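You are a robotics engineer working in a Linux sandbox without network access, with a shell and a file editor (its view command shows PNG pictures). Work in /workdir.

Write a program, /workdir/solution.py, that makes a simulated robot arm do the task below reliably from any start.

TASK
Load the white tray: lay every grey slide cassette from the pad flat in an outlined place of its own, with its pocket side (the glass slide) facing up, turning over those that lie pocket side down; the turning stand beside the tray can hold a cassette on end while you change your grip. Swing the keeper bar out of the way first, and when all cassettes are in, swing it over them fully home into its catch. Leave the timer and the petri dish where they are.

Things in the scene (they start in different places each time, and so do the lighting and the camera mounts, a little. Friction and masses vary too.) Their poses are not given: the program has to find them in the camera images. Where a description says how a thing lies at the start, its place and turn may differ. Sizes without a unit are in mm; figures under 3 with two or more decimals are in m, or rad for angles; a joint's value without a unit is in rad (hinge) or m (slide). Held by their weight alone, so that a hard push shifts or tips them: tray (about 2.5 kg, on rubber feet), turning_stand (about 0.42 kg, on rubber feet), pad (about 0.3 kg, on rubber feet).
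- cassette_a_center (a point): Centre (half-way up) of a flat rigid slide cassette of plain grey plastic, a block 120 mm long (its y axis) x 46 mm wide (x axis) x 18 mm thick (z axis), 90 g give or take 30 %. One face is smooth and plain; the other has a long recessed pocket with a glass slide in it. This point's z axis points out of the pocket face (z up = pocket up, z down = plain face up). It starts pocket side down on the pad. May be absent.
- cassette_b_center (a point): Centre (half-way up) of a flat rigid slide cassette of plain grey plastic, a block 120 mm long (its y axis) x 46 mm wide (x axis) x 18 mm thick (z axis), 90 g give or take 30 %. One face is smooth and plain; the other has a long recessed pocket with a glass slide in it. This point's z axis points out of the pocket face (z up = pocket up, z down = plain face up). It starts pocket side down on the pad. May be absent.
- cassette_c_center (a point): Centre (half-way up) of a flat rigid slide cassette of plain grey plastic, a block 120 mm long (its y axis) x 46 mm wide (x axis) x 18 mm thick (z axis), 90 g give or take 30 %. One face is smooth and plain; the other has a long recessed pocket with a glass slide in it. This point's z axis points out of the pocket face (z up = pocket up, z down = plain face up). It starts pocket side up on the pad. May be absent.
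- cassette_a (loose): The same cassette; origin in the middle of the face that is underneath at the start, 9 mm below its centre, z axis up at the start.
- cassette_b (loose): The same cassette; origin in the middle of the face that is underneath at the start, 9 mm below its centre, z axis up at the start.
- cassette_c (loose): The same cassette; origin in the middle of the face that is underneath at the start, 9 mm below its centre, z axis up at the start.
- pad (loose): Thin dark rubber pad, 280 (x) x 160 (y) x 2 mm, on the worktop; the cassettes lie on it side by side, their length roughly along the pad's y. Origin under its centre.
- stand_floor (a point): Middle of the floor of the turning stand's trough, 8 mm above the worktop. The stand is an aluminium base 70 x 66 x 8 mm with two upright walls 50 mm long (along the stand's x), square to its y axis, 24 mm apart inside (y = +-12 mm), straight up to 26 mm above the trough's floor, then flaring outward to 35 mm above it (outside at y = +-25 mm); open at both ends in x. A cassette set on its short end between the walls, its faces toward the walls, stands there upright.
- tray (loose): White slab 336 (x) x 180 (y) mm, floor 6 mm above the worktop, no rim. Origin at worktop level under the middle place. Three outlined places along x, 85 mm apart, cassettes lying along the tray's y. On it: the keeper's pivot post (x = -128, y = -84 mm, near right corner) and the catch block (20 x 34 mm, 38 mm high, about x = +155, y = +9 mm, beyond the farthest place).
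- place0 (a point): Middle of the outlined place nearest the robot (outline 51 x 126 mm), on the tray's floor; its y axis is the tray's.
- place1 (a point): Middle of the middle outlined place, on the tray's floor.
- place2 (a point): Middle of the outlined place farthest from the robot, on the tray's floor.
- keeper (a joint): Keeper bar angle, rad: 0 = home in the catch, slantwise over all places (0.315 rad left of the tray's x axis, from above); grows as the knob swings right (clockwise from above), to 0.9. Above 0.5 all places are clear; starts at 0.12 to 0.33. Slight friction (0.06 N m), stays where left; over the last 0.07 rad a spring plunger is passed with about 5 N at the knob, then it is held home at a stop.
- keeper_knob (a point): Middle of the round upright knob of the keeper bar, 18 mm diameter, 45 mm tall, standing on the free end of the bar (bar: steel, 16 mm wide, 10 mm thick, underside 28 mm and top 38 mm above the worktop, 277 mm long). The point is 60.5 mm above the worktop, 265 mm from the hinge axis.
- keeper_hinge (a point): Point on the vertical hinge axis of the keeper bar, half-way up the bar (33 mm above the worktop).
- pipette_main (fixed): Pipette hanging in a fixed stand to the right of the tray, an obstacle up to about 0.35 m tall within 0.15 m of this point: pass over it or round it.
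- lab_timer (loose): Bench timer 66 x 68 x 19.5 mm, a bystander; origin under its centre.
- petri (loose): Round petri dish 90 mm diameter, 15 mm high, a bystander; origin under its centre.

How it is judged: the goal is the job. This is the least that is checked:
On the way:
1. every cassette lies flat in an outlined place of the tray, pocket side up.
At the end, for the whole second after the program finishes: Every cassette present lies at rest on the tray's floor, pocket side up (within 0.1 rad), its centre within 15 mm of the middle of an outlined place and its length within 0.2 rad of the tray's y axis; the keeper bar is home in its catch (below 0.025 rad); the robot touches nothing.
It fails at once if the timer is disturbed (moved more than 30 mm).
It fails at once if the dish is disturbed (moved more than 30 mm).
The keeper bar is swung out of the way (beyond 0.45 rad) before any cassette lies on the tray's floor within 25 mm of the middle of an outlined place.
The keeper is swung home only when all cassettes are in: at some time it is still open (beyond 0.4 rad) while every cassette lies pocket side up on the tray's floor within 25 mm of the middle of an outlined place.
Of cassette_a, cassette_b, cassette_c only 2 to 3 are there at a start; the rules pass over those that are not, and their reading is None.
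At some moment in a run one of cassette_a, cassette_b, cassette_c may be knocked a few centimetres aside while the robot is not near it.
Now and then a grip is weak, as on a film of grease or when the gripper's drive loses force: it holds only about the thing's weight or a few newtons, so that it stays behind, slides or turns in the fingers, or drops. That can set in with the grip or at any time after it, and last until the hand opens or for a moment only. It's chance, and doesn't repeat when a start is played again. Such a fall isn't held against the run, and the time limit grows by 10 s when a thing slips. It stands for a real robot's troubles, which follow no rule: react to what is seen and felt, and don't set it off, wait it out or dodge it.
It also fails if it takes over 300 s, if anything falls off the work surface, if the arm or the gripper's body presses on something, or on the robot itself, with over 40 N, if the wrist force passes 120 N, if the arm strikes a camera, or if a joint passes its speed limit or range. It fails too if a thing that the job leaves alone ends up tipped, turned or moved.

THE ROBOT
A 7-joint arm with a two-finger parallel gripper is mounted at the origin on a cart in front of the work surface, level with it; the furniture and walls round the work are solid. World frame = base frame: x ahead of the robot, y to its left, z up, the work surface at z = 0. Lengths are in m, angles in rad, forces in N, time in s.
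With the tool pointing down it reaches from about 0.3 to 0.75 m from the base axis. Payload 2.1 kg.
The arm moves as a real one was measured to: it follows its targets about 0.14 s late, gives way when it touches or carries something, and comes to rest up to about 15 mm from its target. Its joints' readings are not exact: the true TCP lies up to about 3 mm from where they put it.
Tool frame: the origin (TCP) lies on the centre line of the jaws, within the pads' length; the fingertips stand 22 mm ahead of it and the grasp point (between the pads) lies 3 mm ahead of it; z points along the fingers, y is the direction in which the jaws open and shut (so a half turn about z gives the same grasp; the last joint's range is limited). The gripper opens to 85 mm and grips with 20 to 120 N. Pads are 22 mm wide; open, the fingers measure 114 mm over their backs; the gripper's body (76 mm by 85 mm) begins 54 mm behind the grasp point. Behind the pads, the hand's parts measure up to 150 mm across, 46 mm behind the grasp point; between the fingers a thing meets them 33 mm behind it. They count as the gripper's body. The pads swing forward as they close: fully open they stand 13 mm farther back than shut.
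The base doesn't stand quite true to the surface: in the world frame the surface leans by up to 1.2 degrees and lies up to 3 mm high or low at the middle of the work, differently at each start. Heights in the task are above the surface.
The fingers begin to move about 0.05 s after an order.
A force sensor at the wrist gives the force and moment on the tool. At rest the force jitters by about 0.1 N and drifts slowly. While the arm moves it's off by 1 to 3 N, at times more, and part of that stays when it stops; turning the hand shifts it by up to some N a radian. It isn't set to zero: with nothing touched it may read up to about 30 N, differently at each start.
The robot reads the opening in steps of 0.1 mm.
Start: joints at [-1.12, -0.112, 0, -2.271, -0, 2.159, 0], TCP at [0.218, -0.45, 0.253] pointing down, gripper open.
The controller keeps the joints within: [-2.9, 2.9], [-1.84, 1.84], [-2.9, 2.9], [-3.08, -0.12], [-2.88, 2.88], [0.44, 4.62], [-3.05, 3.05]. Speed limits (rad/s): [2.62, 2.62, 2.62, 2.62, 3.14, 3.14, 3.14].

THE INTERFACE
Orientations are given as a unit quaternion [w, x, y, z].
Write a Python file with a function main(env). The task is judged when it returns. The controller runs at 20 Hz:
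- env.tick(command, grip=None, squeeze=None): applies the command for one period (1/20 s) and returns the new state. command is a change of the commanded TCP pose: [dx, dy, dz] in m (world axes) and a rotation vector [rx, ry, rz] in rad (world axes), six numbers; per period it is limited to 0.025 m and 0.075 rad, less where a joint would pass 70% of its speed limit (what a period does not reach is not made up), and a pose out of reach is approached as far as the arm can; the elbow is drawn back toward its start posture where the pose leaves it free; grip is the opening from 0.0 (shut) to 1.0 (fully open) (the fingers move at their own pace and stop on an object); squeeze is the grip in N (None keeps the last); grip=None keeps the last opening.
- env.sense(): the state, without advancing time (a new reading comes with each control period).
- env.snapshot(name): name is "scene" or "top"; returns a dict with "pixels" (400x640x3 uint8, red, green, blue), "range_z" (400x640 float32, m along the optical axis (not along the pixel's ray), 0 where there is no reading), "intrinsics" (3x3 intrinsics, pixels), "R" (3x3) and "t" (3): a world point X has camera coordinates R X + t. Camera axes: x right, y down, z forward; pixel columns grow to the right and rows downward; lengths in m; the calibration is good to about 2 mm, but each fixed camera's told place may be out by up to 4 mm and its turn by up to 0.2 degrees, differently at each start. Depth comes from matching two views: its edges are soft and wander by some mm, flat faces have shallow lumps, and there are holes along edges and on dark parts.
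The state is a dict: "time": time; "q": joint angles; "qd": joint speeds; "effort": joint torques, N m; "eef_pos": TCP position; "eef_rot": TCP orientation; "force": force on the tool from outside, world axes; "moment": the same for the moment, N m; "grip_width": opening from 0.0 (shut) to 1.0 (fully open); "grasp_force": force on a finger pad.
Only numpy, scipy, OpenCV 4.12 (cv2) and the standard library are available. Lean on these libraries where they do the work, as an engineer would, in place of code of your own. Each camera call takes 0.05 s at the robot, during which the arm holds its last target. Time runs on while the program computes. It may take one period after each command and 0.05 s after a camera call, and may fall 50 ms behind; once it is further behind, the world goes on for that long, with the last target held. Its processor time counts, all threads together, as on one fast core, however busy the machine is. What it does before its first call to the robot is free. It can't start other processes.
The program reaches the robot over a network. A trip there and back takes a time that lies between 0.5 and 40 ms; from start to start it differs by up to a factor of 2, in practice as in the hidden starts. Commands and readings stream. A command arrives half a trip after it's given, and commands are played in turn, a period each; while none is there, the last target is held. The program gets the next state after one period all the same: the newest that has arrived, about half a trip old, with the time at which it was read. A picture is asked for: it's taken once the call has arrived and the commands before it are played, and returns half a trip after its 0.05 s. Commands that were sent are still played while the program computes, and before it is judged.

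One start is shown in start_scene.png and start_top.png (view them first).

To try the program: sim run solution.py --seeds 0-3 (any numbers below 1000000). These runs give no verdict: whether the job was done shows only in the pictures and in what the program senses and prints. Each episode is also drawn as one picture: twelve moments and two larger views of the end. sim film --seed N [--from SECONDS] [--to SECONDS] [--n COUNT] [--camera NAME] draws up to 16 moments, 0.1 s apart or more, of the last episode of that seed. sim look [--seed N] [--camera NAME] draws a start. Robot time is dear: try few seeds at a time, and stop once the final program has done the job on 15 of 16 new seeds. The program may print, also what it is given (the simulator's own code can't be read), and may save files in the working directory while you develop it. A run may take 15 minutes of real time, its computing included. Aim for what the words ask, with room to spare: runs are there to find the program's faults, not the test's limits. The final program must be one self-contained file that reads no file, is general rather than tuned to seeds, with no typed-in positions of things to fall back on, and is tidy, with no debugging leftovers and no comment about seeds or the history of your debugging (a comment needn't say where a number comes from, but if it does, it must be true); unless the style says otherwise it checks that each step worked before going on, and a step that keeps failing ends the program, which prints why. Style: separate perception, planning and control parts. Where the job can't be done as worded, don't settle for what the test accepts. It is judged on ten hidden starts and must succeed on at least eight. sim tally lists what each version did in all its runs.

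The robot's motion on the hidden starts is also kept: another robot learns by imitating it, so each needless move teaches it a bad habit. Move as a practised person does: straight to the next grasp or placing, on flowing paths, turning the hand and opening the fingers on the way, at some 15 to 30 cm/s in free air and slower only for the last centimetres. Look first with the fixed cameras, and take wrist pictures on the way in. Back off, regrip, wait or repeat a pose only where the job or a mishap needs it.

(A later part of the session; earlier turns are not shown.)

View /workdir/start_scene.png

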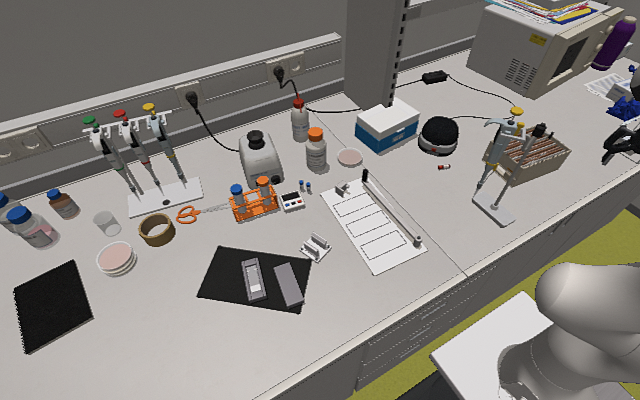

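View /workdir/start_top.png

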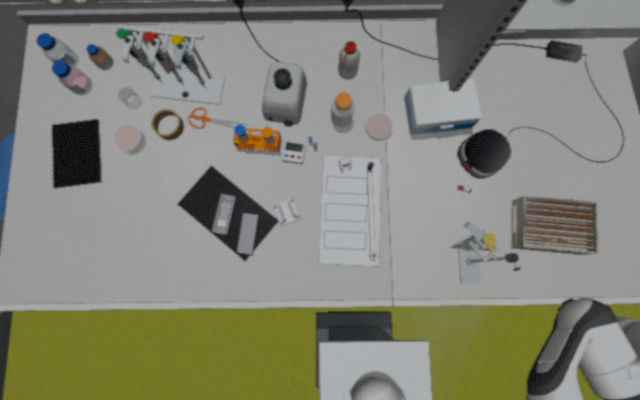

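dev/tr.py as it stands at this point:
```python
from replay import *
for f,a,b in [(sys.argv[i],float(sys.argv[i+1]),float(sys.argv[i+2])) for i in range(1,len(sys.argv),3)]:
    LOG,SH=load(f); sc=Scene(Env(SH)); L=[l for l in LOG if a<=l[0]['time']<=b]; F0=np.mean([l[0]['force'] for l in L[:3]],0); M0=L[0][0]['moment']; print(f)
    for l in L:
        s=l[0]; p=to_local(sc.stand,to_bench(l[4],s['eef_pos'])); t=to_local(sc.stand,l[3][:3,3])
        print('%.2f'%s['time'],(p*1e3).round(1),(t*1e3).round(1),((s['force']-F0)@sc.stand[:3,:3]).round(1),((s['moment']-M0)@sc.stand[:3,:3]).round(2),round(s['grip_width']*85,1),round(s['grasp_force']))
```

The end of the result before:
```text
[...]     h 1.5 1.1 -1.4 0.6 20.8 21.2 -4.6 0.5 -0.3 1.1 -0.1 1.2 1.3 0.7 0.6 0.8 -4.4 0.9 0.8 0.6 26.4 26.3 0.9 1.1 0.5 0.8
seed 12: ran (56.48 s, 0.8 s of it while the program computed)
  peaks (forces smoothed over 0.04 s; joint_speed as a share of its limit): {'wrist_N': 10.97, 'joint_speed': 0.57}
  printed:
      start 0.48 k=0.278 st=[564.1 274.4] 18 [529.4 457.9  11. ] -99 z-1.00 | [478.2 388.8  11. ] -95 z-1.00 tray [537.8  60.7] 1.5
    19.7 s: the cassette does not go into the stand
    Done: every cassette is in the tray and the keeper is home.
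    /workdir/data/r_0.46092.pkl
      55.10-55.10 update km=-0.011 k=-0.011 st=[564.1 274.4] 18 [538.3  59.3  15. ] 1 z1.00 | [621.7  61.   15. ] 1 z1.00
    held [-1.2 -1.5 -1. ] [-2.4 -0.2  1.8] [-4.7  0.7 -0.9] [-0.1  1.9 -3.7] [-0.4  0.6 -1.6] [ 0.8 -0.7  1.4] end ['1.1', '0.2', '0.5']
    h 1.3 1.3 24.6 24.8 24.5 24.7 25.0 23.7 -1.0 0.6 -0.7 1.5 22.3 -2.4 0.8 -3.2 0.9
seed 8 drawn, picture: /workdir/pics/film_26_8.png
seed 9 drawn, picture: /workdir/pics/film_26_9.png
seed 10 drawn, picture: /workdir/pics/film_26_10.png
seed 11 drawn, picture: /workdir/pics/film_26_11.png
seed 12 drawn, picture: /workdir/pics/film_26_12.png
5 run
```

```bash
cd /workdir; for f in 0.45838 0.46092; do cut -c1-200 data/r_$f.txt; done; grep -A14 "28.*held_pose" data/r_0.45293.txt | cut -c1-200;  python3 dev/tr.py data/r_0.46092.pkl 13.3 21
```

```text
  start 0.64 k=0.309 st=[557.7 218.8] 30 [358.2 240.8  11. ] -96 z-1.00 | [423.2 317.4  11. ] 87 z1.00 | [480.  382.7  11. ] -101 z-1.00 tray [525.4  52.4] 2.2
  4.62-5.42 descend h=1.5 off=[ 0.7 -1.5]
  5.78-6.78 crank False
  6.94-6.94 update km=0.655 k=0.608 st=[557.7 218.8] 30 [358.2 240.8  11. ] -96 z-1.00 | [423.2 317.4  11. ] 87 z1.00 | [480.  382.7  11. ] -101 z-1.00
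  6.94-6.94 next_transfer tray open 66 g=[ 0.   0.  12.4] from [423.2 317.4  11. ]
  9.70-9.70 update km=9 k=0.608 st=[557.7 218.8] 30 [358.2 240.8  11. ] -96 z-1.00 | [423.2 317.4  11. ] 87 z1.00 | [480.  382.7  11. ] -101 z-1.00
  9.70-10.50 descend h=1.1 off=[-0.  -0.2]
  12.91-12.91 held_pose same ev=(163, 0) d=[-3.5 -7.4 -1. ]
  12.91-12.91 update km=9 k=0.608 st=[557.7 218.8] 30 [358.2 240.8  11. ] -96 z-1.00 | [480.  382.7  11. ] -101 z-1.00
  12.91-13.86 descend h=-1.4 off=[ 0.2 -0. ]
  14.02-14.02 update km=9 k=0.608 st=[557.7 218.8] 30 [358.2 240.8  11. ] -96 z-1.00 | [480.  382.7  11. ] -101 z-1.00 | [440.6  49.1  15. ] 2 z1.00
  14.02-14.02 next_transfer stand open 66 g=[  0.  -13.9 -14.5] from [358.2 240.8  11. ]
  16.30-16.30 update km=0.654 k=0.608 st=[557.7 218.8] 30 [358.2 240.8  11. ] -96 z-1.00 | [480.  382.7  11. ] -101 z-1.00 | [436.5  42.1  15. ] -0 z1.00
  16.30-17.05 descend h=0.6 off=[-1.3 -1. ]
  19.62-19.62 held_pose same ev=(17, 4) d=[ 3.3 -1.1 -2.5]
  19.62-19.62 update km=0.65 k=0.608 st=[557.7 218.8] 30 [480.  382.7  11. ] -101 z-1.00 | [436.5  42.1  15. ] -0 z1.00
  19.62-19.62 upper_end_offset -5.0
  19.62-20.67 descend h=20.8 off=[3.4 1.6]
  21.07-21.97 descend h=21.2 off=[1.3 4.9]
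  22.37-23.72 descend h=-4.6 off=[-0.9 -0.9]
  23.82-23.82 next_transfer tray open 82 g=[  0.  -13.9  14.5] from [556.6 218.3  68. ]
  25.93-25.93 update km=0.656 k=0.608 st=[557.7 218.8] 30 [480.  382.7  11. ] -101 z-1.00 | [556.6 218.3  68. ] -150 z-0.00 | [487.3  55.2  15. ] 1 z1.00
  25.93-26.69 descend h=0.5 off=[-0.9  1.1]
  29.56-29.56 held_pose same ev=(136, 0) d=[ 3.1  1.6 -3. ]
  29.56-29.56 update km=0.633 k=0.608 st=[557.7 218.8] 30 [480.  382.7  11. ] -101 z-1.00 | [487.3  55.2  15. ] 1 z1.00
  29.56-30.41 descend h=-0.3 off=[ 1.1 -1.7]
  30.57-30.57 update km=9 k=0.608 st=[557.7 218.8] 30 [480.  382.7  11. ] -101 z-1.00 | [487.3  55.2  15. ] 1 z1.00 | [608.5  53.7  15. ] -178 z1.00u
  30.57-30.57 next_transfer tray open 66 g=[ 0.   0.  12.4] from [487.3  55.2  15. ]
  32.36-32.36 update km=9 k=0.608 st=[557.7 218.8] 30 [480.  382.7  11. ] -101 z-1.00 | [487.3  55.2  15. ] 1 z1.00 | [608.5  53.7  15. ] 2 z-1.00
  32.36-33.01 descend h=1.1 off=[-2.5 -0.3]
  34.07-34.07 held_pose same ev=(164, 0) d=[-4.   0.3 -1. ]
  34.07-34.07 update km=9 k=0.608 st=[557.7 218.8] 30 [480.  382.7  11. ] -101 z-1.00 | [608.5  53.7  15. ] 2 z-1.00
  34.07-34.72 descend h=-0.1 off=[-0.2  0.7]
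  34.88-34.88 update km=9 k=0.608 st=[557.7 218.8] 30 [480.  382.7  11. ] -101 z-1.00 | [608.5  53.7  15. ] 2 z-1.00 | [525.1  53.2  15. ] 2 z1.00
  34.88-34.88 next_transfer stand open 61 g=[  0.   13.9 -14.5] from [608.5  53.7  15. ]
  36.49-36.49 update km=9 k=0.608 st=[557.7 218.8] 30 [480.  382.7  11. ] -101 z-1.00 | [608.5  53.7  15. ] 2 z-1.00 | [520.2  54.2  15. ] 2 z1.00
  36.49-37.34 descend h=1.2 off=[-0.9  1.7]
  39.90-39.90 held_pose same ev=(15, 3) d=[-4.  -2.2 -2. ]
  39.90-39.90 update km=0.64 k=0.608 st=[557.7 218.8] 30 [480.  382.7  11. ] -101 z-1.00 | [520.2  54.2  15. ] 2 z1.00
  39.90-39.90 upper_end_offset -3.1
  39.90-41.15 descend h=1.3 off=[ 2. -0.]
  41.25-41.25 next_transfer tray open 82 g=[ 0.  13.9 14.5] from [561.1 216.9  68. ]
  43.36-43.36 update km=0.648 k=0.608 st=[557.7 218.8] 30 [480.  382.7  11. ] -101 z-1.00 | [520.2  54.2  15. ] 2 z1.00 | [561.1 216.9  68. ] 30 z0.00
  43.36-44.11 descend h=0.7 off=[-1.4  1.2]
  46.97-46.97 held_pose same ev=(134, 2) d=[-4.1  1.1 -0.6]
  46.97-46.97 update km=0.645 k=0.608 st=[557.7 218.8] 30 [480.  382.7  11. ] -101 z-1.00 | [520.2  54.2  15. ] 2 z1.00
  46.97-47.77 descend h=0.6 off=[ 0.7 -1.5]
  47.93-47.93 update km=9 k=0.608 st=[557.7 218.8] 30 [480.  382.7  11. ] -101 z-1.00 | [520.2  54.2  15. ] 2 z1.00 | [608.2  53.9  15. ] 2 z1.00u
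  47.93-47.93 next_transfer stand open 66 g=[  0.  -13.9 -14.5] from [480.  382.7  11. ]
  50.71-50.71 update km=9 k=0.608 st=[557.7 218.8] 30 [480.  382.7  11. ] -101 z-1.00 | [520.2  54.2  15. ] 2 z1.00 | [608.2  53.9  15. ] -178 z-1.00
  50.71-51.46 descend h=0.8 off=[-1.7  0.4]
  53.98-53.98 held_pose same ev=(19, 0) d=[ 2.9 -3.8 -2.4]
  53.98-53.98 update km=0.647 k=0.608 st=[557.7 218.8] 30 [520.2  54.2  15. ] 2 z1.00 | [608.2  53.9  15. ] -178 z-1.00
  53.98-53.98 upper_end_offset -3.6
  53.98-55.42 descend h=-4.4 off=[ 0.9 -0.3]
  55.52-55.52 next_transfer tray open 82 g=[  0.  -13.9  14.5] from [560.  216.3  68. ]
  57.63-57.63 update km=0.657 k=0.608 st=[557.7 218.8] 30 [520.2  54.2  15. ] 2 z1.00 | [608.2  53.9  15. ] -178 z-1.00 | [560.  216.3  68. ] -150 z-0.00
  57.63-58.38 descend h=0.9 off=[-0.9  1.4]
  61.30-61.30 held_pose same ev=(135, 5) d=[ 3.3 -2.5 -3.6]
  61.30-61.30 update km=0.642 k=0.608 st=[557.7 218.8] 30 [520.2  54.2  15. ] 2 z1.00 | [608.2  53.9  15. ] -178 z-1.00
  61.30-62.20 descend h=0.8 off=[ 0.2 -0.6]
  62.36-62.36 update km=9 k=0.608 st=[557.7 218.8] 30 [520.2  54.2  15. ] 2 z1.00 | [608.2  53.9  15. ] -178 z-1.00 | [440.7  48.5  15. ] -178 z1.00u
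  62.36-62.36 next_transfer stand open 66 g=[  0.  -13.9 -14.5] from [608.2  53.9  15. ]
  64.68-64.68 update km=9 k=0.608 st=[557.7 218.8] 30 [520.2  54.2  15. ] 2 z1.00 | [608.2  53.9  15. ] -178 z-1.00 | [440.7  48.5  15. ] -178 z1.00
  64.68-65.58 descend h=0.6 off=[-0.3  1.8]
  68.14-68.14 held_pose same ev=(16, 3) d=[ 2.6  1.2 -1.4]
  68.14-68.14 update km=0.639 k=0.608 st=[557.7 218.8] 30 [520.2  54.2  15. ] 2 z1.00 | [440.7  48.5  15. ] -178 z1.00
  68.14-68.14 upper_end_offset -4.8
  68.14-68.89 descend h=26.4 off=[0.1 0.5]
  69.29-70.14 descend h=26.3 off=[1.8 2.7]
  70.54-71.29 descend h=0.9 off=[-2.2 -2. ]
  71.39-71.39 next_transfer tray open 82 g=[  0.  -13.9  14.5] from [555.1 217.3  68. ]
  73.45-73.45 update km=0.651 k=0.608 st=[557.7 218.8] 30 [520.2  54.2  15. ] 2 z1.00 | [440.7  48.5  15. ] -178 z1.00 | [555.1 217.3  68. ] -150 z-0.00
  73.45-74.20 descend h=1.1 off=[-1.2  1.3]
  77.07-77.07 held_pose same ev=(138, 0) d=[ 3.1  0.9 -2.8]
  77.07-77.07 update km=0.646 k=0.608 st=[557.7 218.8] 30 [520.2  54.2  15. ] 2 z1.00 | [440.7  48.5  15. ] -178 z1.00
  77.07-77.87 descend h=0.5 off=[ 0.5 -1.6]
  78.03-78.03 update km=9 k=0.608 st=[557.7 218.8] 30 [520.2  54.2  15. ] 2 z1.00 | [440.7  48.5  15. ] -178 z1.00 | [608.   53.8  15. ] -178 z1.00u
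  80.12-81.03 descend h=0.8 off=[1.3 1.6]
  81.14-81.14 update km=0.648 k=0.608 st=[557.7 218.8] 30 [520.2  54.2  15. ] 2 z1.00 | [440.7  48.5  15. ] -178 z1.00 | [608.   53.8  15. ] -178 z1.00
  81.55-82.75 crank False
  82.75-83.90 crank False
  84.97-84.97 update km=-0.02 k=-0.020 st=[557.7 218.8] 30 [520.2  54.2  15. ] 2 z1.00 | [440.7  48.5  15. ] -178 z1.00 | [608.   53.8  15. ] -178 z1.00
Done: every cassette is in the tray and the keeper is home.
/workdir/data/r_0.45838.pkl
  start 0.48 k=0.278 st=[564.1 274.4] 18 [529.4 457.9  11. ] -99 z-1.00 | [478.2 388.8  11. ] -95 z-1.00 tray [537.8  60.7] 1.5
  4.49-5.29 descend h=1.3 off=[ 0.8 -1.4]
  5.64-6.69 crank False
  6.86-6.86 update km=0.644 k=0.609 st=[564.1 274.4] 18 [529.4 457.9  11. ] -99 z-1.00 | [478.2 388.8  11. ] -95 z-1.00
  6.86-6.86 next_transfer stand open 66 g=[  0.   13.9 -14.5] from [478.2 388.8  11. ]
  9.88-9.88 update km=0.618 k=0.609 st=[564.1 274.4] 18 [529.4 457.9  11. ] -99 z-1.00 | [478.2 388.8  11. ] -95 z-1.00
  9.88-10.57 descend h=1.3 off=[-1.1 -0.3]
  13.39-13.39 held_pose same ev=(13, 2) d=[-1.2 -1.5 -1. ]
  13.39-13.39 update km=0.624 k=0.609 st=[564.1 274.4] 18 [529.4 457.9  11. ] -99 z-1.00
  13.39-13.39 upper_end_offset 1.1
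  13.39-14.24 descend h=24.6 off=[ 0.8 -0.4]
  14.64-15.39 descend h=24.8 off=[-0.7 -0.8]
  15.79-16.74 descend h=24.5 off=[-0.3  2.5]
  17.14-18.04 descend h=24.7 off=[-1.1 -4.3]
  18.44-19.29 descend h=25.0 off=[-2.4  4.4]
19.7 s: the cassette does not go into the stand
  19.81-19.81 held_pose same ev=(139, 6) d=[-2.4 -0.2  1.8]
  19.81-19.81 update km=0.63 k=0.609 st=[564.1 274.4] 18 [613.1 470.   11. ] 84 z1.00?~
  20.32-20.32 held_pose same ev=(15, 3) d=[-4.7  0.7 -0.9]
  20.32-20.32 update km=0.627 k=0.609 st=[564.1 274.4] 18 [611.3 474.3  11. ] 79 z1.00?~
  20.32-20.32 upper_end_offset 0.2
  20.32-20.99 descend h=23.7 off=[-1.6 -0.9]
  21.39-22.44 descend h=-1.0 off=[-0.4 -0.8]
  25.36-25.36 update km=0.64 k=0.609 st=[564.1 274.4] 18 [562.3 277.5  68. ] 18 z0.00 | [614.7 470.4  11. ] -98 z-1.00
  25.36-25.36 next_transfer tray open 82 g=[ 0.  13.9 14.5] from [562.3 277.5  68. ]
  27.72-27.72 update km=0.649 k=0.609 st=[564.1 274.4] 18 [562.3 277.5  68. ] 18 z0.00 | [614.7 470.4  11. ] -98 z-1.00
  27.72-28.42 descend h=0.6 off=[-0.  1.]
  31.32-31.32 held_pose same ev=(143, 0) d=[-0.1  1.9 -3.7]
  31.32-31.32 update km=0.61 k=0.609 st=[564.1 274.4] 18 [614.7 470.4  11. ] -98 z-1.00
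  31.32-32.17 descend h=-0.7 off=[ 0.4 -1.3]
  32.34-32.34 update km=9 k=0.609 st=[564.1 274.4] 18 [614.7 470.4  11. ] -98 z-1.00 | [538.3  59.3  15. ] 1 z1.00u
  32.34-32.34 next_transfer stand open 66 g=[  0.   13.9 -14.5] from [614.7 470.4  11. ]
  35.12-35.12 update km=0.623 k=0.609 st=[564.1 274.4] 18 [614.7 470.4  11. ] -98 z-1.00 | [538.3  59.3  15. ] 1 z1.00
  35.12-35.82 descend h=1.5 off=[-0.7 -0.4]
  38.58-38.58 held_pose same ev=(14, 3) d=[-0.4  0.6 -1.6]
  38.58-38.58 update km=0.63 k=0.609 st=[564.1 274.4] 18 [538.3  59.3  15. ] 1 z1.00
  38.58-38.58 upper_end_offset 0.5
  38.58-39.53 descend h=22.3 off=[0.1 2.7]
  39.93-40.63 descend h=-2.4 off=[-0.8 -1.1]
  40.73-40.73 next_transfer tray open 82 g=[ 0.  13.9 14.5] from [561.9 277.4  68. ]
  42.79-42.79 update km=0.646 k=0.609 st=[564.1 274.4] 18 [538.3  59.3  15. ] 1 z1.00 | [561.9 277.4  68. ] 18 z0.00
  42.79-43.54 descend h=0.8 off=[-1.5  0.1]
  46.46-46.46 held_pose same ev=(147, 1) d=[ 0.8 -0.7  1.4]
  46.46-46.46 update km=0.607 k=0.609 st=[564.1 274.4] 18 [538.3  59.3  15. ] 1 z1.00
  46.46-47.46 descend h=-3.2 off=[ 1.7 -1.7]
  47.62-47.62 update km=9 k=0.609 st=[564.1 274.4] 18 [538.3  59.3  15. ] 1 z1.00 | [621.7  61.   15. ] 1 z1.00u
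  50.02-51.22 descend h=0.9 off=[-1.8  1.6]
  51.33-51.33 update km=0.652 k=0.609 st=[564.1 274.4] 18 [538.3  59.3  15. ] 1 z1.00 | [621.7  61.   15. ] 1 z1.00
  51.68-52.88 crank False
  52.88-54.03 crank False
  55.10-55.10 update km=-0.011 k=-0.011 st=[564.1 274.4] 18 [538.3  59.3  15. ] 1 z1.00 | [621.7  61.   15. ] 1 z1.00
Done: every cassette is in the tray and the keeper is home.
/workdir/data/r_0.46092.pkl
  28.86-28.86 held_pose same ev=(153, 1) d=[ 0.9  8.  -2.7]
  28.86-28.86 update km=9 k=0.611 st=[394.3 181.7] 23 [503.3   5.8  15. ] -178 z1.00
28.9 s: something is in the way on the tray
  29.03-29.03 held_pose same ev=(161, 0) d=[-0.  10.9 -5.9]
  29.03-29.03 update km=0.615 k=0.611 st=[394.3 181.7] 23 [503.3   5.8  15. ] -178 z1.00
  30.07-30.07 held_pose same ev=(141, 2) d=[-0.1  3.  -2.8]
  30.07-30.07 update km=0.622 k=0.611 st=[394.3 181.7] 23 [503.3   5.8  15. ] -178 z1.00
  30.07-30.87 descend h=-0.1 off=[-1.   0.5]
  31.02-31.02 update km=0.637 k=0.611 st=[394.3 181.7] 23 [503.3   5.8  15. ] -178 z1.00 | [624.3  17.8  15. ] -179 z1.00
  31.02-31.02 next_transfer tray open 66 g=[ 0.   0.  12.4] from [503.3   5.8  15. ]
  32.47-32.47 update km=9 k=0.611 st=[394.3 181.7] 23 [503.3   5.8  15. ] -178 z1.00 | [621.9  12.7  15. ] 179 z1.00
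  32.47-33.07 descend h=0.7 off=[-3.4 -0.3]
  34.12-34.12 held_pose same ev=(147, 2) d=[ 0.7  2.6 -1.9]
  34.12-34.12 update km=9 k=0.611 st=[394.3 181.7] 23 [621.9  12.7  15. ] 179 z1.00
  34.12-34.88 descend h=-0.4 off=[-0.1  0.3]
data/r_0.46092.pkl
13.32 [ -0.8  20.1 140.1] [ -0.1  15.2 130. ] [1.2 0.8 0.1] [0. 0. 0.] 43.9 81
13.44 [  0.6  16.6 130.7] [  0.   15.8 125.5] [-0.3 -0.3 -0.1] [-0.01 -0.02  0.02] 43.9 81
13.49 [  0.8  15.8 127.5] [  0.   15.8 121. ] [-0.9 -0.5 -0.1] [ 0.03 -0.    0.04] 43.9 81
13.54 [  0.6  15.1 124.5] [  0.   15.8 116.5] [-1.3 -0.5  0.9] [ 0.01 -0.02  0.02] 43.9 81
13.59 [  0.1  14.2 121.9] [  0.   15.8 112. ] [ 0.1 -0.   0.6] [0.01 0.   0.01] 43.9 81
13.64 [ -0.3  13.5 119.1] [  0.   15.8 107.5] [-1.4  0.1  0.1] [-0.02 -0.    0.  ] 43.9 81
13.69 [ -0.2  13.1 116.2] [  0.   15.8 103. ] [-1.9 -0.3  1.5] [-0.04 -0.01 -0.01] 43.9 81
13.74 [  0.1  13.  112.9] [ 0.  15.8 98.5] [-1.  -1.4  1.6] [-0.02 -0.   -0.01] 43.9 81
13.79 [  0.4  13.  109.2] [-0.1 15.8 94.6] [-1.6 -0.3  1.9] [-0.02 -0.01  0.03] 43.9 81
13.84 [  0.6  13.5 106.5] [-0.2 15.7 91.8] [-3.6  4.4 17.5] [-2.42  0.38 -0.42] 43.9 83
13.89 [  0.9  14.6 106.8] [  0.6  13.5 106.5] [-1.   0.5  5.5] [-0.75 -0.03 -0.03] 43.9 82
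13.94 [  0.9  14.9 106.7] [  0.9  14.6 106.8] [-1.   0.7  4.3] [-0.65  0.01 -0.03] 43.9 82
13.99 [  0.8  15.  106.6] [  0.9  14.9 106.7] [-0.9  0.7  4.4] [-0.6   0.   -0.03] 43.9 82
14.04 [  0.7  15.2 106.6] [  0.8  15.  106.6] [-0.7  0.5  3.9] [-0.55 -0.01 -0.02] 43.9 82
14.09 [  0.7  15.2 106.6] [  0.7  15.2 106.6] [-0.7  0.4  3.6] [-0.45 -0.01 -0.03] 43.9 82
14.14 [  0.7  15.2 106.6] [  0.7  15.2 106.6] [-0.6  0.3  3.1] [-0.39  0.03 -0.01] 43.9 82
14.19 [  0.7  15.2 106.6] [  0.7  15.2 106.6] [-0.7  0.1  2.5] [-0.27 -0.03 -0.  ] 43.9 82
14.24 [  0.6  15.2 106.7] [  0.7  15.2 106.6] [-0.5 -0.1  2.1] [-0.22 -0.    0.  ] 43.9 82
14.29 [  0.6  15.2 106.7] [  0.6  15.2 107.2] [-0.8 -0.1  1.8] [-0.12  0.   -0.01] 43.9 82
14.34 [  0.6  15.3 106.7] [  0.6  15.2 108.3] [-0.9  0.   1.1] [-0.02  0.03  0.  ] 43.9 81
14.39 [  0.6  15.4 106.8] [  0.6  15.2 110.1] [-0.8  0.1  0.9] [ 0.04 -0.01 -0.01] 43.9 81
14.44 [  0.6  15.4 107. ] [  0.6  15.2 112.2] [-0.7  0.2  0.6] [ 0.04 -0.01  0.01] 43.9 81
14.49 [  0.5  15.4 107.3] [  0.6  15.2 114. ] [-0.9  0.4  1. ] [ 0.04 -0.01  0.02] 43.9 81
14.54 [  0.4  15.3 107.6] [  0.6  15.2 115.1] [-0.7  0.3  0.6] [0.03 0.01 0.01] 43.9 81
14.59 [  0.4  15.2 108.1] [  0.6  15.2 115.5] [-0.7  0.2  0.7] [ 0.03 -0.01 -0.01] 43.9 81
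14.64 [  0.4  15.2 108.8] [  0.6  15.2 115.7] [-0.7  0.7  0.6] [0.03 0.01 0.01] 43.9 81
14.69 [  0.6  15.3 109.7] [ -0.7  17.7 113.6] [-0.5  0.4  0.5] [-0.03 -0.05  0.04] 43.9 81
14.74 [ -0.   16.1 110.3] [ -0.1  19.6 110.5] [-0.2  0.4  1.1] [-0.02 -0.02  0.03] 43.9 81
14.79 [ -0.8  17.5 110.2] [  0.   19.8 106.4] [-1.   0.8  1.3] [-0.01  0.02  0.  ] 43.9 81
14.84 [ -1.2  18.4 110. ] [  0.   19.8 101.9] [-0.7  0.4  1.7] [-0.   -0.01  0.  ] 43.9 81
14.89 [ -1.3  18.9 109.4] [ 0.  19.8 97.4] [-1.6  0.5  1.7] [-0.03  0.02  0.  ] 43.9 81
14.94 [ -1.   19.2 108.2] [ 0.  19.8 93.7] [-0.8 -0.4  1.3] [-0.05  0.01  0.03] 43.9 81
14.99 [ -0.8  19.3 106.7] [ 0.  19.8 91.2] [-1.5  0.5 11.2] [-1.99  0.27 -0.06] 43.9 82
15.04 [ -0.7  19.  106.7] [ -0.8  19.3 106.7] [-1.3  0.4  5.7] [-0.8   0.17 -0.08] 43.9 82
15.09 [ -0.8  19.2 106.7] [ -0.7  19.  106.7] [-1.   0.2  4.8] [-0.77  0.09  0.01] 43.9 82
15.14 [ -0.8  19.3 106.8] [ -0.8  19.2 106.7] [-0.9  0.2  4.8] [-0.81  0.06  0.04] 43.9 82
15.19 [ -0.8  19.4 106.8] [ -0.8  19.3 106.8] [-0.8  0.2  4.4] [-0.76  0.06  0.02] 43.9 82
15.24 [ -0.9  19.3 106.8] [ -0.8  19.4 106.8] [-0.9  0.2  4.1] [-0.71  0.06  0.02] 43.9 82
15.29 [ -0.9  19.3 106.9] [ -0.9  19.3 106.8] [-0.8 -0.1  3.6] [-0.63  0.05  0.04] 43.9 82
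15.34 [ -0.9  19.3 107. ] [ -0.9  19.3 106.9] [-0.9  0.   3.2] [-0.54  0.05  0.02] 43.9 82
15.39 [ -0.9  19.3 107.1] [ -0.9  19.3 107. ] [-0.8 -0.1  2.8] [-0.46  0.05  0.  ] 43.9 82
15.44 [ -1.   19.2 107.1] [ -0.9  19.3 107.6] [-0.7  0.1  2.3] [-0.41  0.06  0.  ] 43.9 82
15.49 [ -1.   19.2 107.2] [ -0.9  19.3 108.7] [-0.8  0.1  2. ] [-0.31  0.05  0.02] 43.9 82
15.54 [ -1.   19.2 107.3] [ -0.9  19.3 110.5] [-0.7 -0.   1.7] [-0.23  0.01  0.02] 43.9 81
15.59 [ -0.9  19.3 107.4] [ -0.9  19.3 112.6] [-0.6  0.3  0.9] [-0.06 -0.    0.01] 43.9 81
15.64 [ -1.   19.5 107.5] [ -0.9  19.3 114.4] [-0.8  0.   1.1] [-0.03 -0.    0.02] 43.9 81
15.69 [ -1.1  19.5 107.6] [ -0.9  19.3 115.5] [-0.9  0.3  0.9] [-0.01 -0.01  0.  ] 43.9 81
15.74 [ -1.1  19.6 107.9] [ -0.9  19.3 115.9] [-0.8  0.3  0.6] [ 0.    0.   -0.01] 43.9 81
15.79 [ -1.1  19.6 108.3] [ -0.9  19.3 116.1] [-0.8  0.4  0.3] [-0.01  0.01  0.  ] 43.9 81
15.84 [ -0.9  19.6 109. ] [  0.4  16.8 114.1] [-1.7  0.4  0.6] [ 0.04  0.02 -0.01] 43.9 81
15.89 [ -0.4  19.2 109.8] [  0.9  14.5 113.4] [-1.   0.9  0.8] [ 0.01 -0.01 -0.01] 43.9 81
15.94 [  0.3  18.3 110.4] [  0.3  12.6 111.7] [-0.7 -0.   1.1] [-0.02 -0.01  0.04] 43.9 81
15.99 [  1.1  17.3 110.7] [  0.   11.8 109. ] [-0.3  0.6  1.3] [-0.02 -0.01  0.02] 43.9 81
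16.04 [  1.5  16.3 110.2] [  0.   11.8 105.3] [-0.1 -0.1  1.5] [-0.04 -0.01  0.04] 43.9 81
16.09 [  1.5  15.4 108.9] [  0.   11.8 100.8] [0.1 0.3 1.4] [-0.03 -0.01  0.03] 43.9 81
16.14 [  0.9  14.5 107.2] [ 0.  11.8 96.4] [-0.7 -0.   1. ] [-0.01  0.    0.03] 43.9 81
16.19 [  0.6  13.8 106.3] [ 0.  11.8 93. ] [-1.9  2.4  8.5] [-0.94  0.12 -0.17] 43.9 82
16.24 [  0.7  13.7 106.7] [ 0.  11.8 91.2] [-1.3  1.7  6.3] [-0.73  0.08 -0.11] 43.9 82
16.29 [  0.6  13.8 106.6] [-0.  11.9 90.5] [-1.5  1.8  7.7] [-0.98  0.06 -0.13] 43.9 82
16.34 [  0.6  13.8 106.5] [-0.  11.9 89.8] [-1.4  2.5 10.2] [-1.33  0.12 -0.18] 43.9 82
16.39 [  0.5  13.9 106.3] [  0.6  13.8 106.5] [-1.5  2.6 11.4] [-1.59  0.05 -0.15] 43.9 82
16.44 [  0.6  14.1 106.5] [  0.5  13.9 106.3] [-1.6  1.4  7.1] [-0.99  0.14 -0.17] 43.9 82
16.49 [  0.5  14.2 106.5] [  0.6  14.1 106.5] [-1.3  1.3  6.5] [-0.93  0.06 -0.1 ] 43.9 82
16.54 [  0.5  14.3 106.5] [  0.5  14.2 106.5] [-1.3  1.4  5.7] [-0.75  0.09 -0.09] 43.9 82
16.59 [  0.5  14.3 106.6] [  0.5  14.3 106.5] [-1.   1.2  4.6] [-0.56  0.02 -0.06] 43.9 82
16.64 [  0.5  14.3 106.6] [  0.5  14.3 106.6] [-0.9  1.2  3.9] [-0.43  0.02 -0.06] 43.9 82
16.69 [  0.5  14.3 106.7] [  0.5  14.3 106.6] [-0.9  0.8  3.5] [-0.32  0.03 -0.04] 43.9 82
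16.74 [  0.5  14.3 106.7] [  0.5  14.3 106.7] [-1.   0.9  2.9] [-0.23  0.05 -0.05] 43.9 82
16.79 [  0.5  14.3 106.7] [  0.5  14.3 107.2] [-1.1  0.8  2.6] [-0.14  0.05 -0.04] 43.9 82
16.84 [  0.5  14.3 106.7] [  0.5  14.3 108.3] [-1.   0.8  2. ] [-0.07  0.08 -0.04] 43.9 82
16.89 [  0.5  14.3 106.8] [  0.5  14.3 110.1] [-0.9  0.8  1.5] [0.03 0.03 0.  ] 43.9 81
16.94 [  0.5  14.3 106.9] [  0.5  14.3 112.2] [-0.7  0.8  0.9] [0.1  0.01 0.01] 43.9 81
16.99 [  0.5  14.1 107. ] [  0.5  14.3 114. ] [-1.   0.7  1. ] [0.09 0.02 0.01] 43.9 81
17.04 [  0.6  14.  107.3] [  0.5  14.3 115.1] [-0.8  0.3  1. ] [0.11 0.01 0.02] 43.9 81
17.09 [  0.7  13.9 107.6] [  0.5  14.3 115.6] [-0.9  0.6  0.6] [0.09 0.01 0.01] 43.9 81
17.14 [  0.9  13.8 108.1] [  0.5  14.3 115.7] [-1.2  0.   0.3] [0.04 0.02 0.01] 43.9 81
17.19 [  1.1  13.8 108.8] [ -0.8  16.8 113.7] [-0.3  0.   0.9] [-0.05 -0.03  0.04] 43.9 81
17.24 [  0.4  14.5 108.9] [ -1.5  19.1 113. ] [-0.5  0.8  1.3] [-0.01 -0.01  0.02] 43.9 81
17.29 [ -0.5  15.8 108.5] [ -0.9  21.  111.3] [-1.   0.4  0.3] [ 0.02  0.02 -0.01] 43.9 82
17.34 [ -1.   17.1 108.5] [ -0.3  22.9 108.6] [-0.7  0.6  0.7] [0.   0.02 0.01] 43.9 81
17.39 [ -1.3  18.2 108.8] [  0.   23.8 104.9] [-0.7  0.3  1.2] [-0.03 -0.    0.01] 43.9 81
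17.44 [ -1.6  19.5 108.8] [  0.   23.8 100.4] [-1.1  0.3  1.8] [-0.06  0.01  0.03] 43.9 81
17.49 [ -2.1  20.5 108.2] [ 0.  23.8 96.1] [-1.1 -1.1  2.8] [-0.74 -0.04  0.13] 43.9 82
17.54 [ -2.5  20.5 107.2] [ 0.  23.8 92.8] [-0.7 -2.   3.9] [-1.15  0.    0.09] 43.9 82
17.59 [ -2.6  19.9 106.7] [-0.  23.8 91. ] [-1.8 -0.1  8.2] [-1.46  0.44 -0.24] 43.9 82
17.64 [ -2.4  20.  106.7] [ 0.  23.5 90.3] [-2.3 -0.6  9.2] [-1.79  0.44 -0.24] 43.9 82
17.69 [ -2.3  20.3 106.6] [ -2.4  20.  106.7] [-2.1 -0.9 10.2] [-2.08  0.44 -0.19] 43.9 82
17.74 [ -2.3  20.3 106.7] [ -2.3  20.3 106.6] [-2.  -0.8  8.2] [-1.7   0.36 -0.16] 43.9 82
17.79 [ -2.3  20.3 106.8] [ -2.3  20.3 106.7] [-2.5 -0.6  6.8] [-1.36  0.44 -0.25] 43.9 82
17.84 [ -2.3  20.2 106.8] [ -2.3  20.3 106.8] [-2.6 -0.5  6.3] [-1.24  0.43 -0.24] 43.9 82
17.89 [ -2.3  20.2 106.8] [ -2.3  20.2 106.8] [-2.2 -0.4  6.4] [-1.14  0.39 -0.22] 43.9 82
17.94 [ -2.3  20.1 106.8] [ -2.3  20.2 106.8] [-1.8 -0.1  5.7] [-0.99  0.31 -0.15] 43.9 82
17.99 [ -2.3  20.1 106.9] [ -2.3  20.1 106.8] [-1.5 -0.3  5. ] [-0.85  0.22 -0.08] 43.9 82
18.04 [ -2.4  20.1 107. ] [ -2.3  20.1 106.9] [-1.4 -0.3  3.9] [-0.7   0.15 -0.04] 43.9 82
18.09 [ -2.4  20.1 107. ] [ -2.4  20.1 107.5] [-1.2 -0.4  3.1] [-0.57  0.08 -0.02] 43.9 82
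18.14 [ -2.4  20.1 107.1] [ -2.4  20.1 108.6] [-0.8 -0.5  2.4] [-0.45  0.    0.04] 43.9 82
18.19 [ -2.5  20.  107.1] [ -2.4  20.1 110.4] [-0.6 -0.4  1.8] [-0.32 -0.07  0.07] 43.9 82
18.24 [ -2.5  20.  107.2] [ -2.4  20.1 112.5] [-0.6 -0.2  1.3] [-0.2  -0.04  0.04] 43.9 82
18.29 [ -2.5  20.  107.3] [ -2.4  20.1 114.3] [-0.7 -0.2  0.7] [-0.16 -0.    0.04] 43.9 81
18.34 [ -2.5  20.1 107.6] [ -2.4  20.1 115.4] [-0.9 -0.1  0.8] [-0.13  0.01  0.03] 43.9 81
18.39 [ -2.3  20.4 108.1] [ -2.4  20.1 115.9] [-0.7 -0.1  0.9] [-0.07  0.01  0.03] 43.9 81
18.44 [ -2.1  20.8 109. ] [ -2.4  20.1 116. ] [-0.7  0.2  0.7] [-0.04  0.01  0.01] 43.9 81
18.49 [ -1.8  21.2 110.2] [ -1.1  17.6 114. ] [-1.   0.9  0.6] [0.02 0.01 0.01] 43.9 81
18.54 [ -1.3  21.1 111.5] [  0.2  15.1 113.3] [-1.2  0.9  1.1] [0.03 0.01 0.01] 43.9 81
18.59 [ -0.8  20.3 112.6] [  1.5  12.6 112.6] [-1.1  0.3  1.4] [ 0.01 -0.02  0.03] 43.9 81
18.64 [ -0.3  18.9 113.5] [  0.9  10.7 111.9] [-0.7  0.1  1. ] [-0.02 -0.02 -0.  ] 43.9 81
18.69 [ -0.   17.2 113.7] [  0.3   8.7 110.2] [-0.5 -0.1  2.1] [-0.02 -0.01  0.02] 43.9 81
18.74 [ -0.1  15.4 112.9] [  0.    7.8 107.5] [-1.   0.6  2. ] [-0.04 -0.01  0.02] 43.9 81
18.79 [ -0.2  13.6 111.2] [  0.    7.8 103.8] [0.2 0.2 1.5] [-0.05 -0.02  0.02] 43.9 81
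18.84 [ -0.7  12.  109. ] [ 0.   7.8 99.3] [-0.1  1.8  3.1] [ 0.05 -0.03  0.01] 43.9 82
18.89 [ -0.8  11.8 106.9] [ 0.   7.8 95.2] [-2.5  5.9 10.2] [-0.86  0.23 -0.18] 43.9 83
18.94 [ -0.9  12.3 106.8] [ -0.8  11.8 106.9] [-0.9  2.3  7.3] [-0.72  0.08 -0.06] 43.9 82
18.99 [ -0.9  12.7 107. ] [ -0.9  12.3 106.8] [-0.6  1.   3.5] [-0.38 -0.03  0.03] 43.9 82
19.04 [ -1.   12.8 107. ] [ -0.9  12.7 107. ] [-0.4  0.8  3.3] [-0.38 -0.13  0.09] 43.9 82
19.09 [ -1.   12.8 107. ] [ -1.   12.8 107. ] [-0.6  0.8  3.4] [-0.32 -0.07  0.06] 43.9 82
19.14 [ -1.   12.7 107. ] [ -1.   12.8 107. ] [-0.7  1.   3.4] [-0.31 -0.06  0.04] 43.9 82
19.19 [ -1.   12.7 107. ] [ -1.   12.7 107. ] [-0.5  1.   3.3] [-0.31 -0.06  0.06] 43.9 82
19.24 [ -1.   12.7 107. ] [ -1.   12.7 107. ] [-0.6  1.   3.3] [-0.32 -0.06  0.05] 43.9 82
19.29 [ -1.   12.7 107. ] [ -1.   12.7 107. ] [-0.6  1.   3.3] [-0.3  -0.06  0.05] 43.9 82
19.34 [ -1.   12.7 107. ] [ -1.   12.7 107.5] [-0.4  1.   3.3] [-0.28 -0.07  0.06] 43.9 82
19.39 [ -1.   12.7 107. ] [ -1.   12.7 108.6] [-0.6  0.8  2.8] [-0.18 -0.02  0.04] 43.9 82
19.44 [ -0.9  12.7 107.1] [ -1.   12.7 110.4] [-0.8  0.8  2.1] [-0.06  0.    0.02] 43.9 82
19.49 [ -0.9  12.7 107.1] [ -1.   12.7 112.5] [-0.8  0.8  1.3] [ 0.12  0.02 -0.  ] 43.9 81
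19.54 [ -0.9  12.7 107.2] [ -1.   12.7 114.3] [-0.9  0.8  1.1] [0.09 0.02 0.01] 43.9 81
19.59 [ -0.8  12.7 107.4] [ -1.   12.7 115.4] [-0.8  0.6  0.7] [ 0.05  0.02 -0.  ] 43.9 81
19.64 [ -0.6  12.7 107.9] [ -1.   12.7 115.9] [-0.9  0.   0.9] [0.01 0.01 0.01] 43.9 81
19.69 [ -0.4  12.5 108.6] [ -1.   12.7 116. ] [-0.6  0.2  0.8] [0.   0.01 0.02] 43.9 81
19.97 [  0.4  12.1 114. ] [ -1.   12.7 116.6] [-0.6  0.3  1.1] [-0.02  0.    0.02] 43.9 81
20.02 [  0.4  12.1 114.5] [ -1.   12.7 117.9] [-0.4  0.5  0.8] [-0.   -0.    0.01] 43.9 81
20.07 [  0.2  12.1 115.2] [ -1.   12.7 120.2] [-0.4  0.7  1. ] [ 0.   -0.02  0.02] 43.9 81
20.12 [  0.   12.2 116. ] [ -1.   12.8 123.3] [-1.3  0.3  0.9] [0.   0.   0.01] 43.9 81
20.17 [ -0.2  12.3 117.3] [ -0.8  13.1 126.2] [-0.6  0.1  0.9] [ 0.01 -0.    0.01] 43.9 81
20.22 [ -0.5  12.5 119. ] [ -0.6  13.7 128. ] [-0.1 -0.4  1.3] [-0.01 -0.01  0.01] 43.9 81
20.27 [ -0.9  12.9 120.8] [ -0.3  14.5 128. ] [ 0.2 -0.6  1.8] [-0.02 -0.    0.  ] 43.9 81
20.44 [ -2.4  14.8 124. ] [  0.   15.2 123.5] [-0.4  0.2  1.6] [-0.01  0.01  0.02] 43.9 81
20.49 [ -2.6  15.2 124. ] [  0.   15.2 119. ] [-0.6  0.2  1. ] [-0.    0.02  0.  ] 43.9 81
20.54 [ -2.7  15.3 123.7] [  0.   15.2 114.5] [-0.6  0.5  1.2] [-0.   -0.    0.01] 43.9 81
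20.59 [ -2.9  15.1 123. ] [  0.   15.2 110. ] [-0.4  0.4  1.1] [-0.02 -0.03  0.01] 43.9 81
20.64 [ -3.3  14.8 121.8] [  0.   15.2 105.5] [ 0.1 -0.1  1.5] [-0.05 -0.    0.01] 43.9 81
20.69 [ -3.7  14.5 119.7] [  0.   15.2 102.5] [-1.2 -0.1  1.5] [-0.04  0.    0.01] 43.9 81
20.74 [ -3.8  14.3 116.8] [  0.   15.2 100.4] [-1.1 -0.5  1.6] [-0.04 -0.01  0.  ] 43.9 81
20.79 [ -3.7  14.2 113.3] [ 0.  15.2 98.3] [-0.6 -0.3  1.4] [0.   0.01 0.01] 43.9 81
20.84 [ -3.5  14.2 109.3] [ 0.  15.2 96.2] [-1.   0.3  1. ] [-0.01 -0.01  0.01] 43.9 81
20.89 [ -3.4  14.2 105.6] [ 0.  15.2 94.1] [-5.4  5.7 22.1] [-3.81  0.46 -0.64] 43.9 84
20.94 [ -2.6  14.7 105.8] [ -3.4  14.2 105.6] [-2.1  1.2  7.9] [-1.52  0.23 -0.28] 43.9 82
20.99 [ -1.8  14.8 106.3] [ -2.6  14.7 105.8] [-0.4  0.4  3.2] [-0.42  0.05 -0.06] 43.9 82
```

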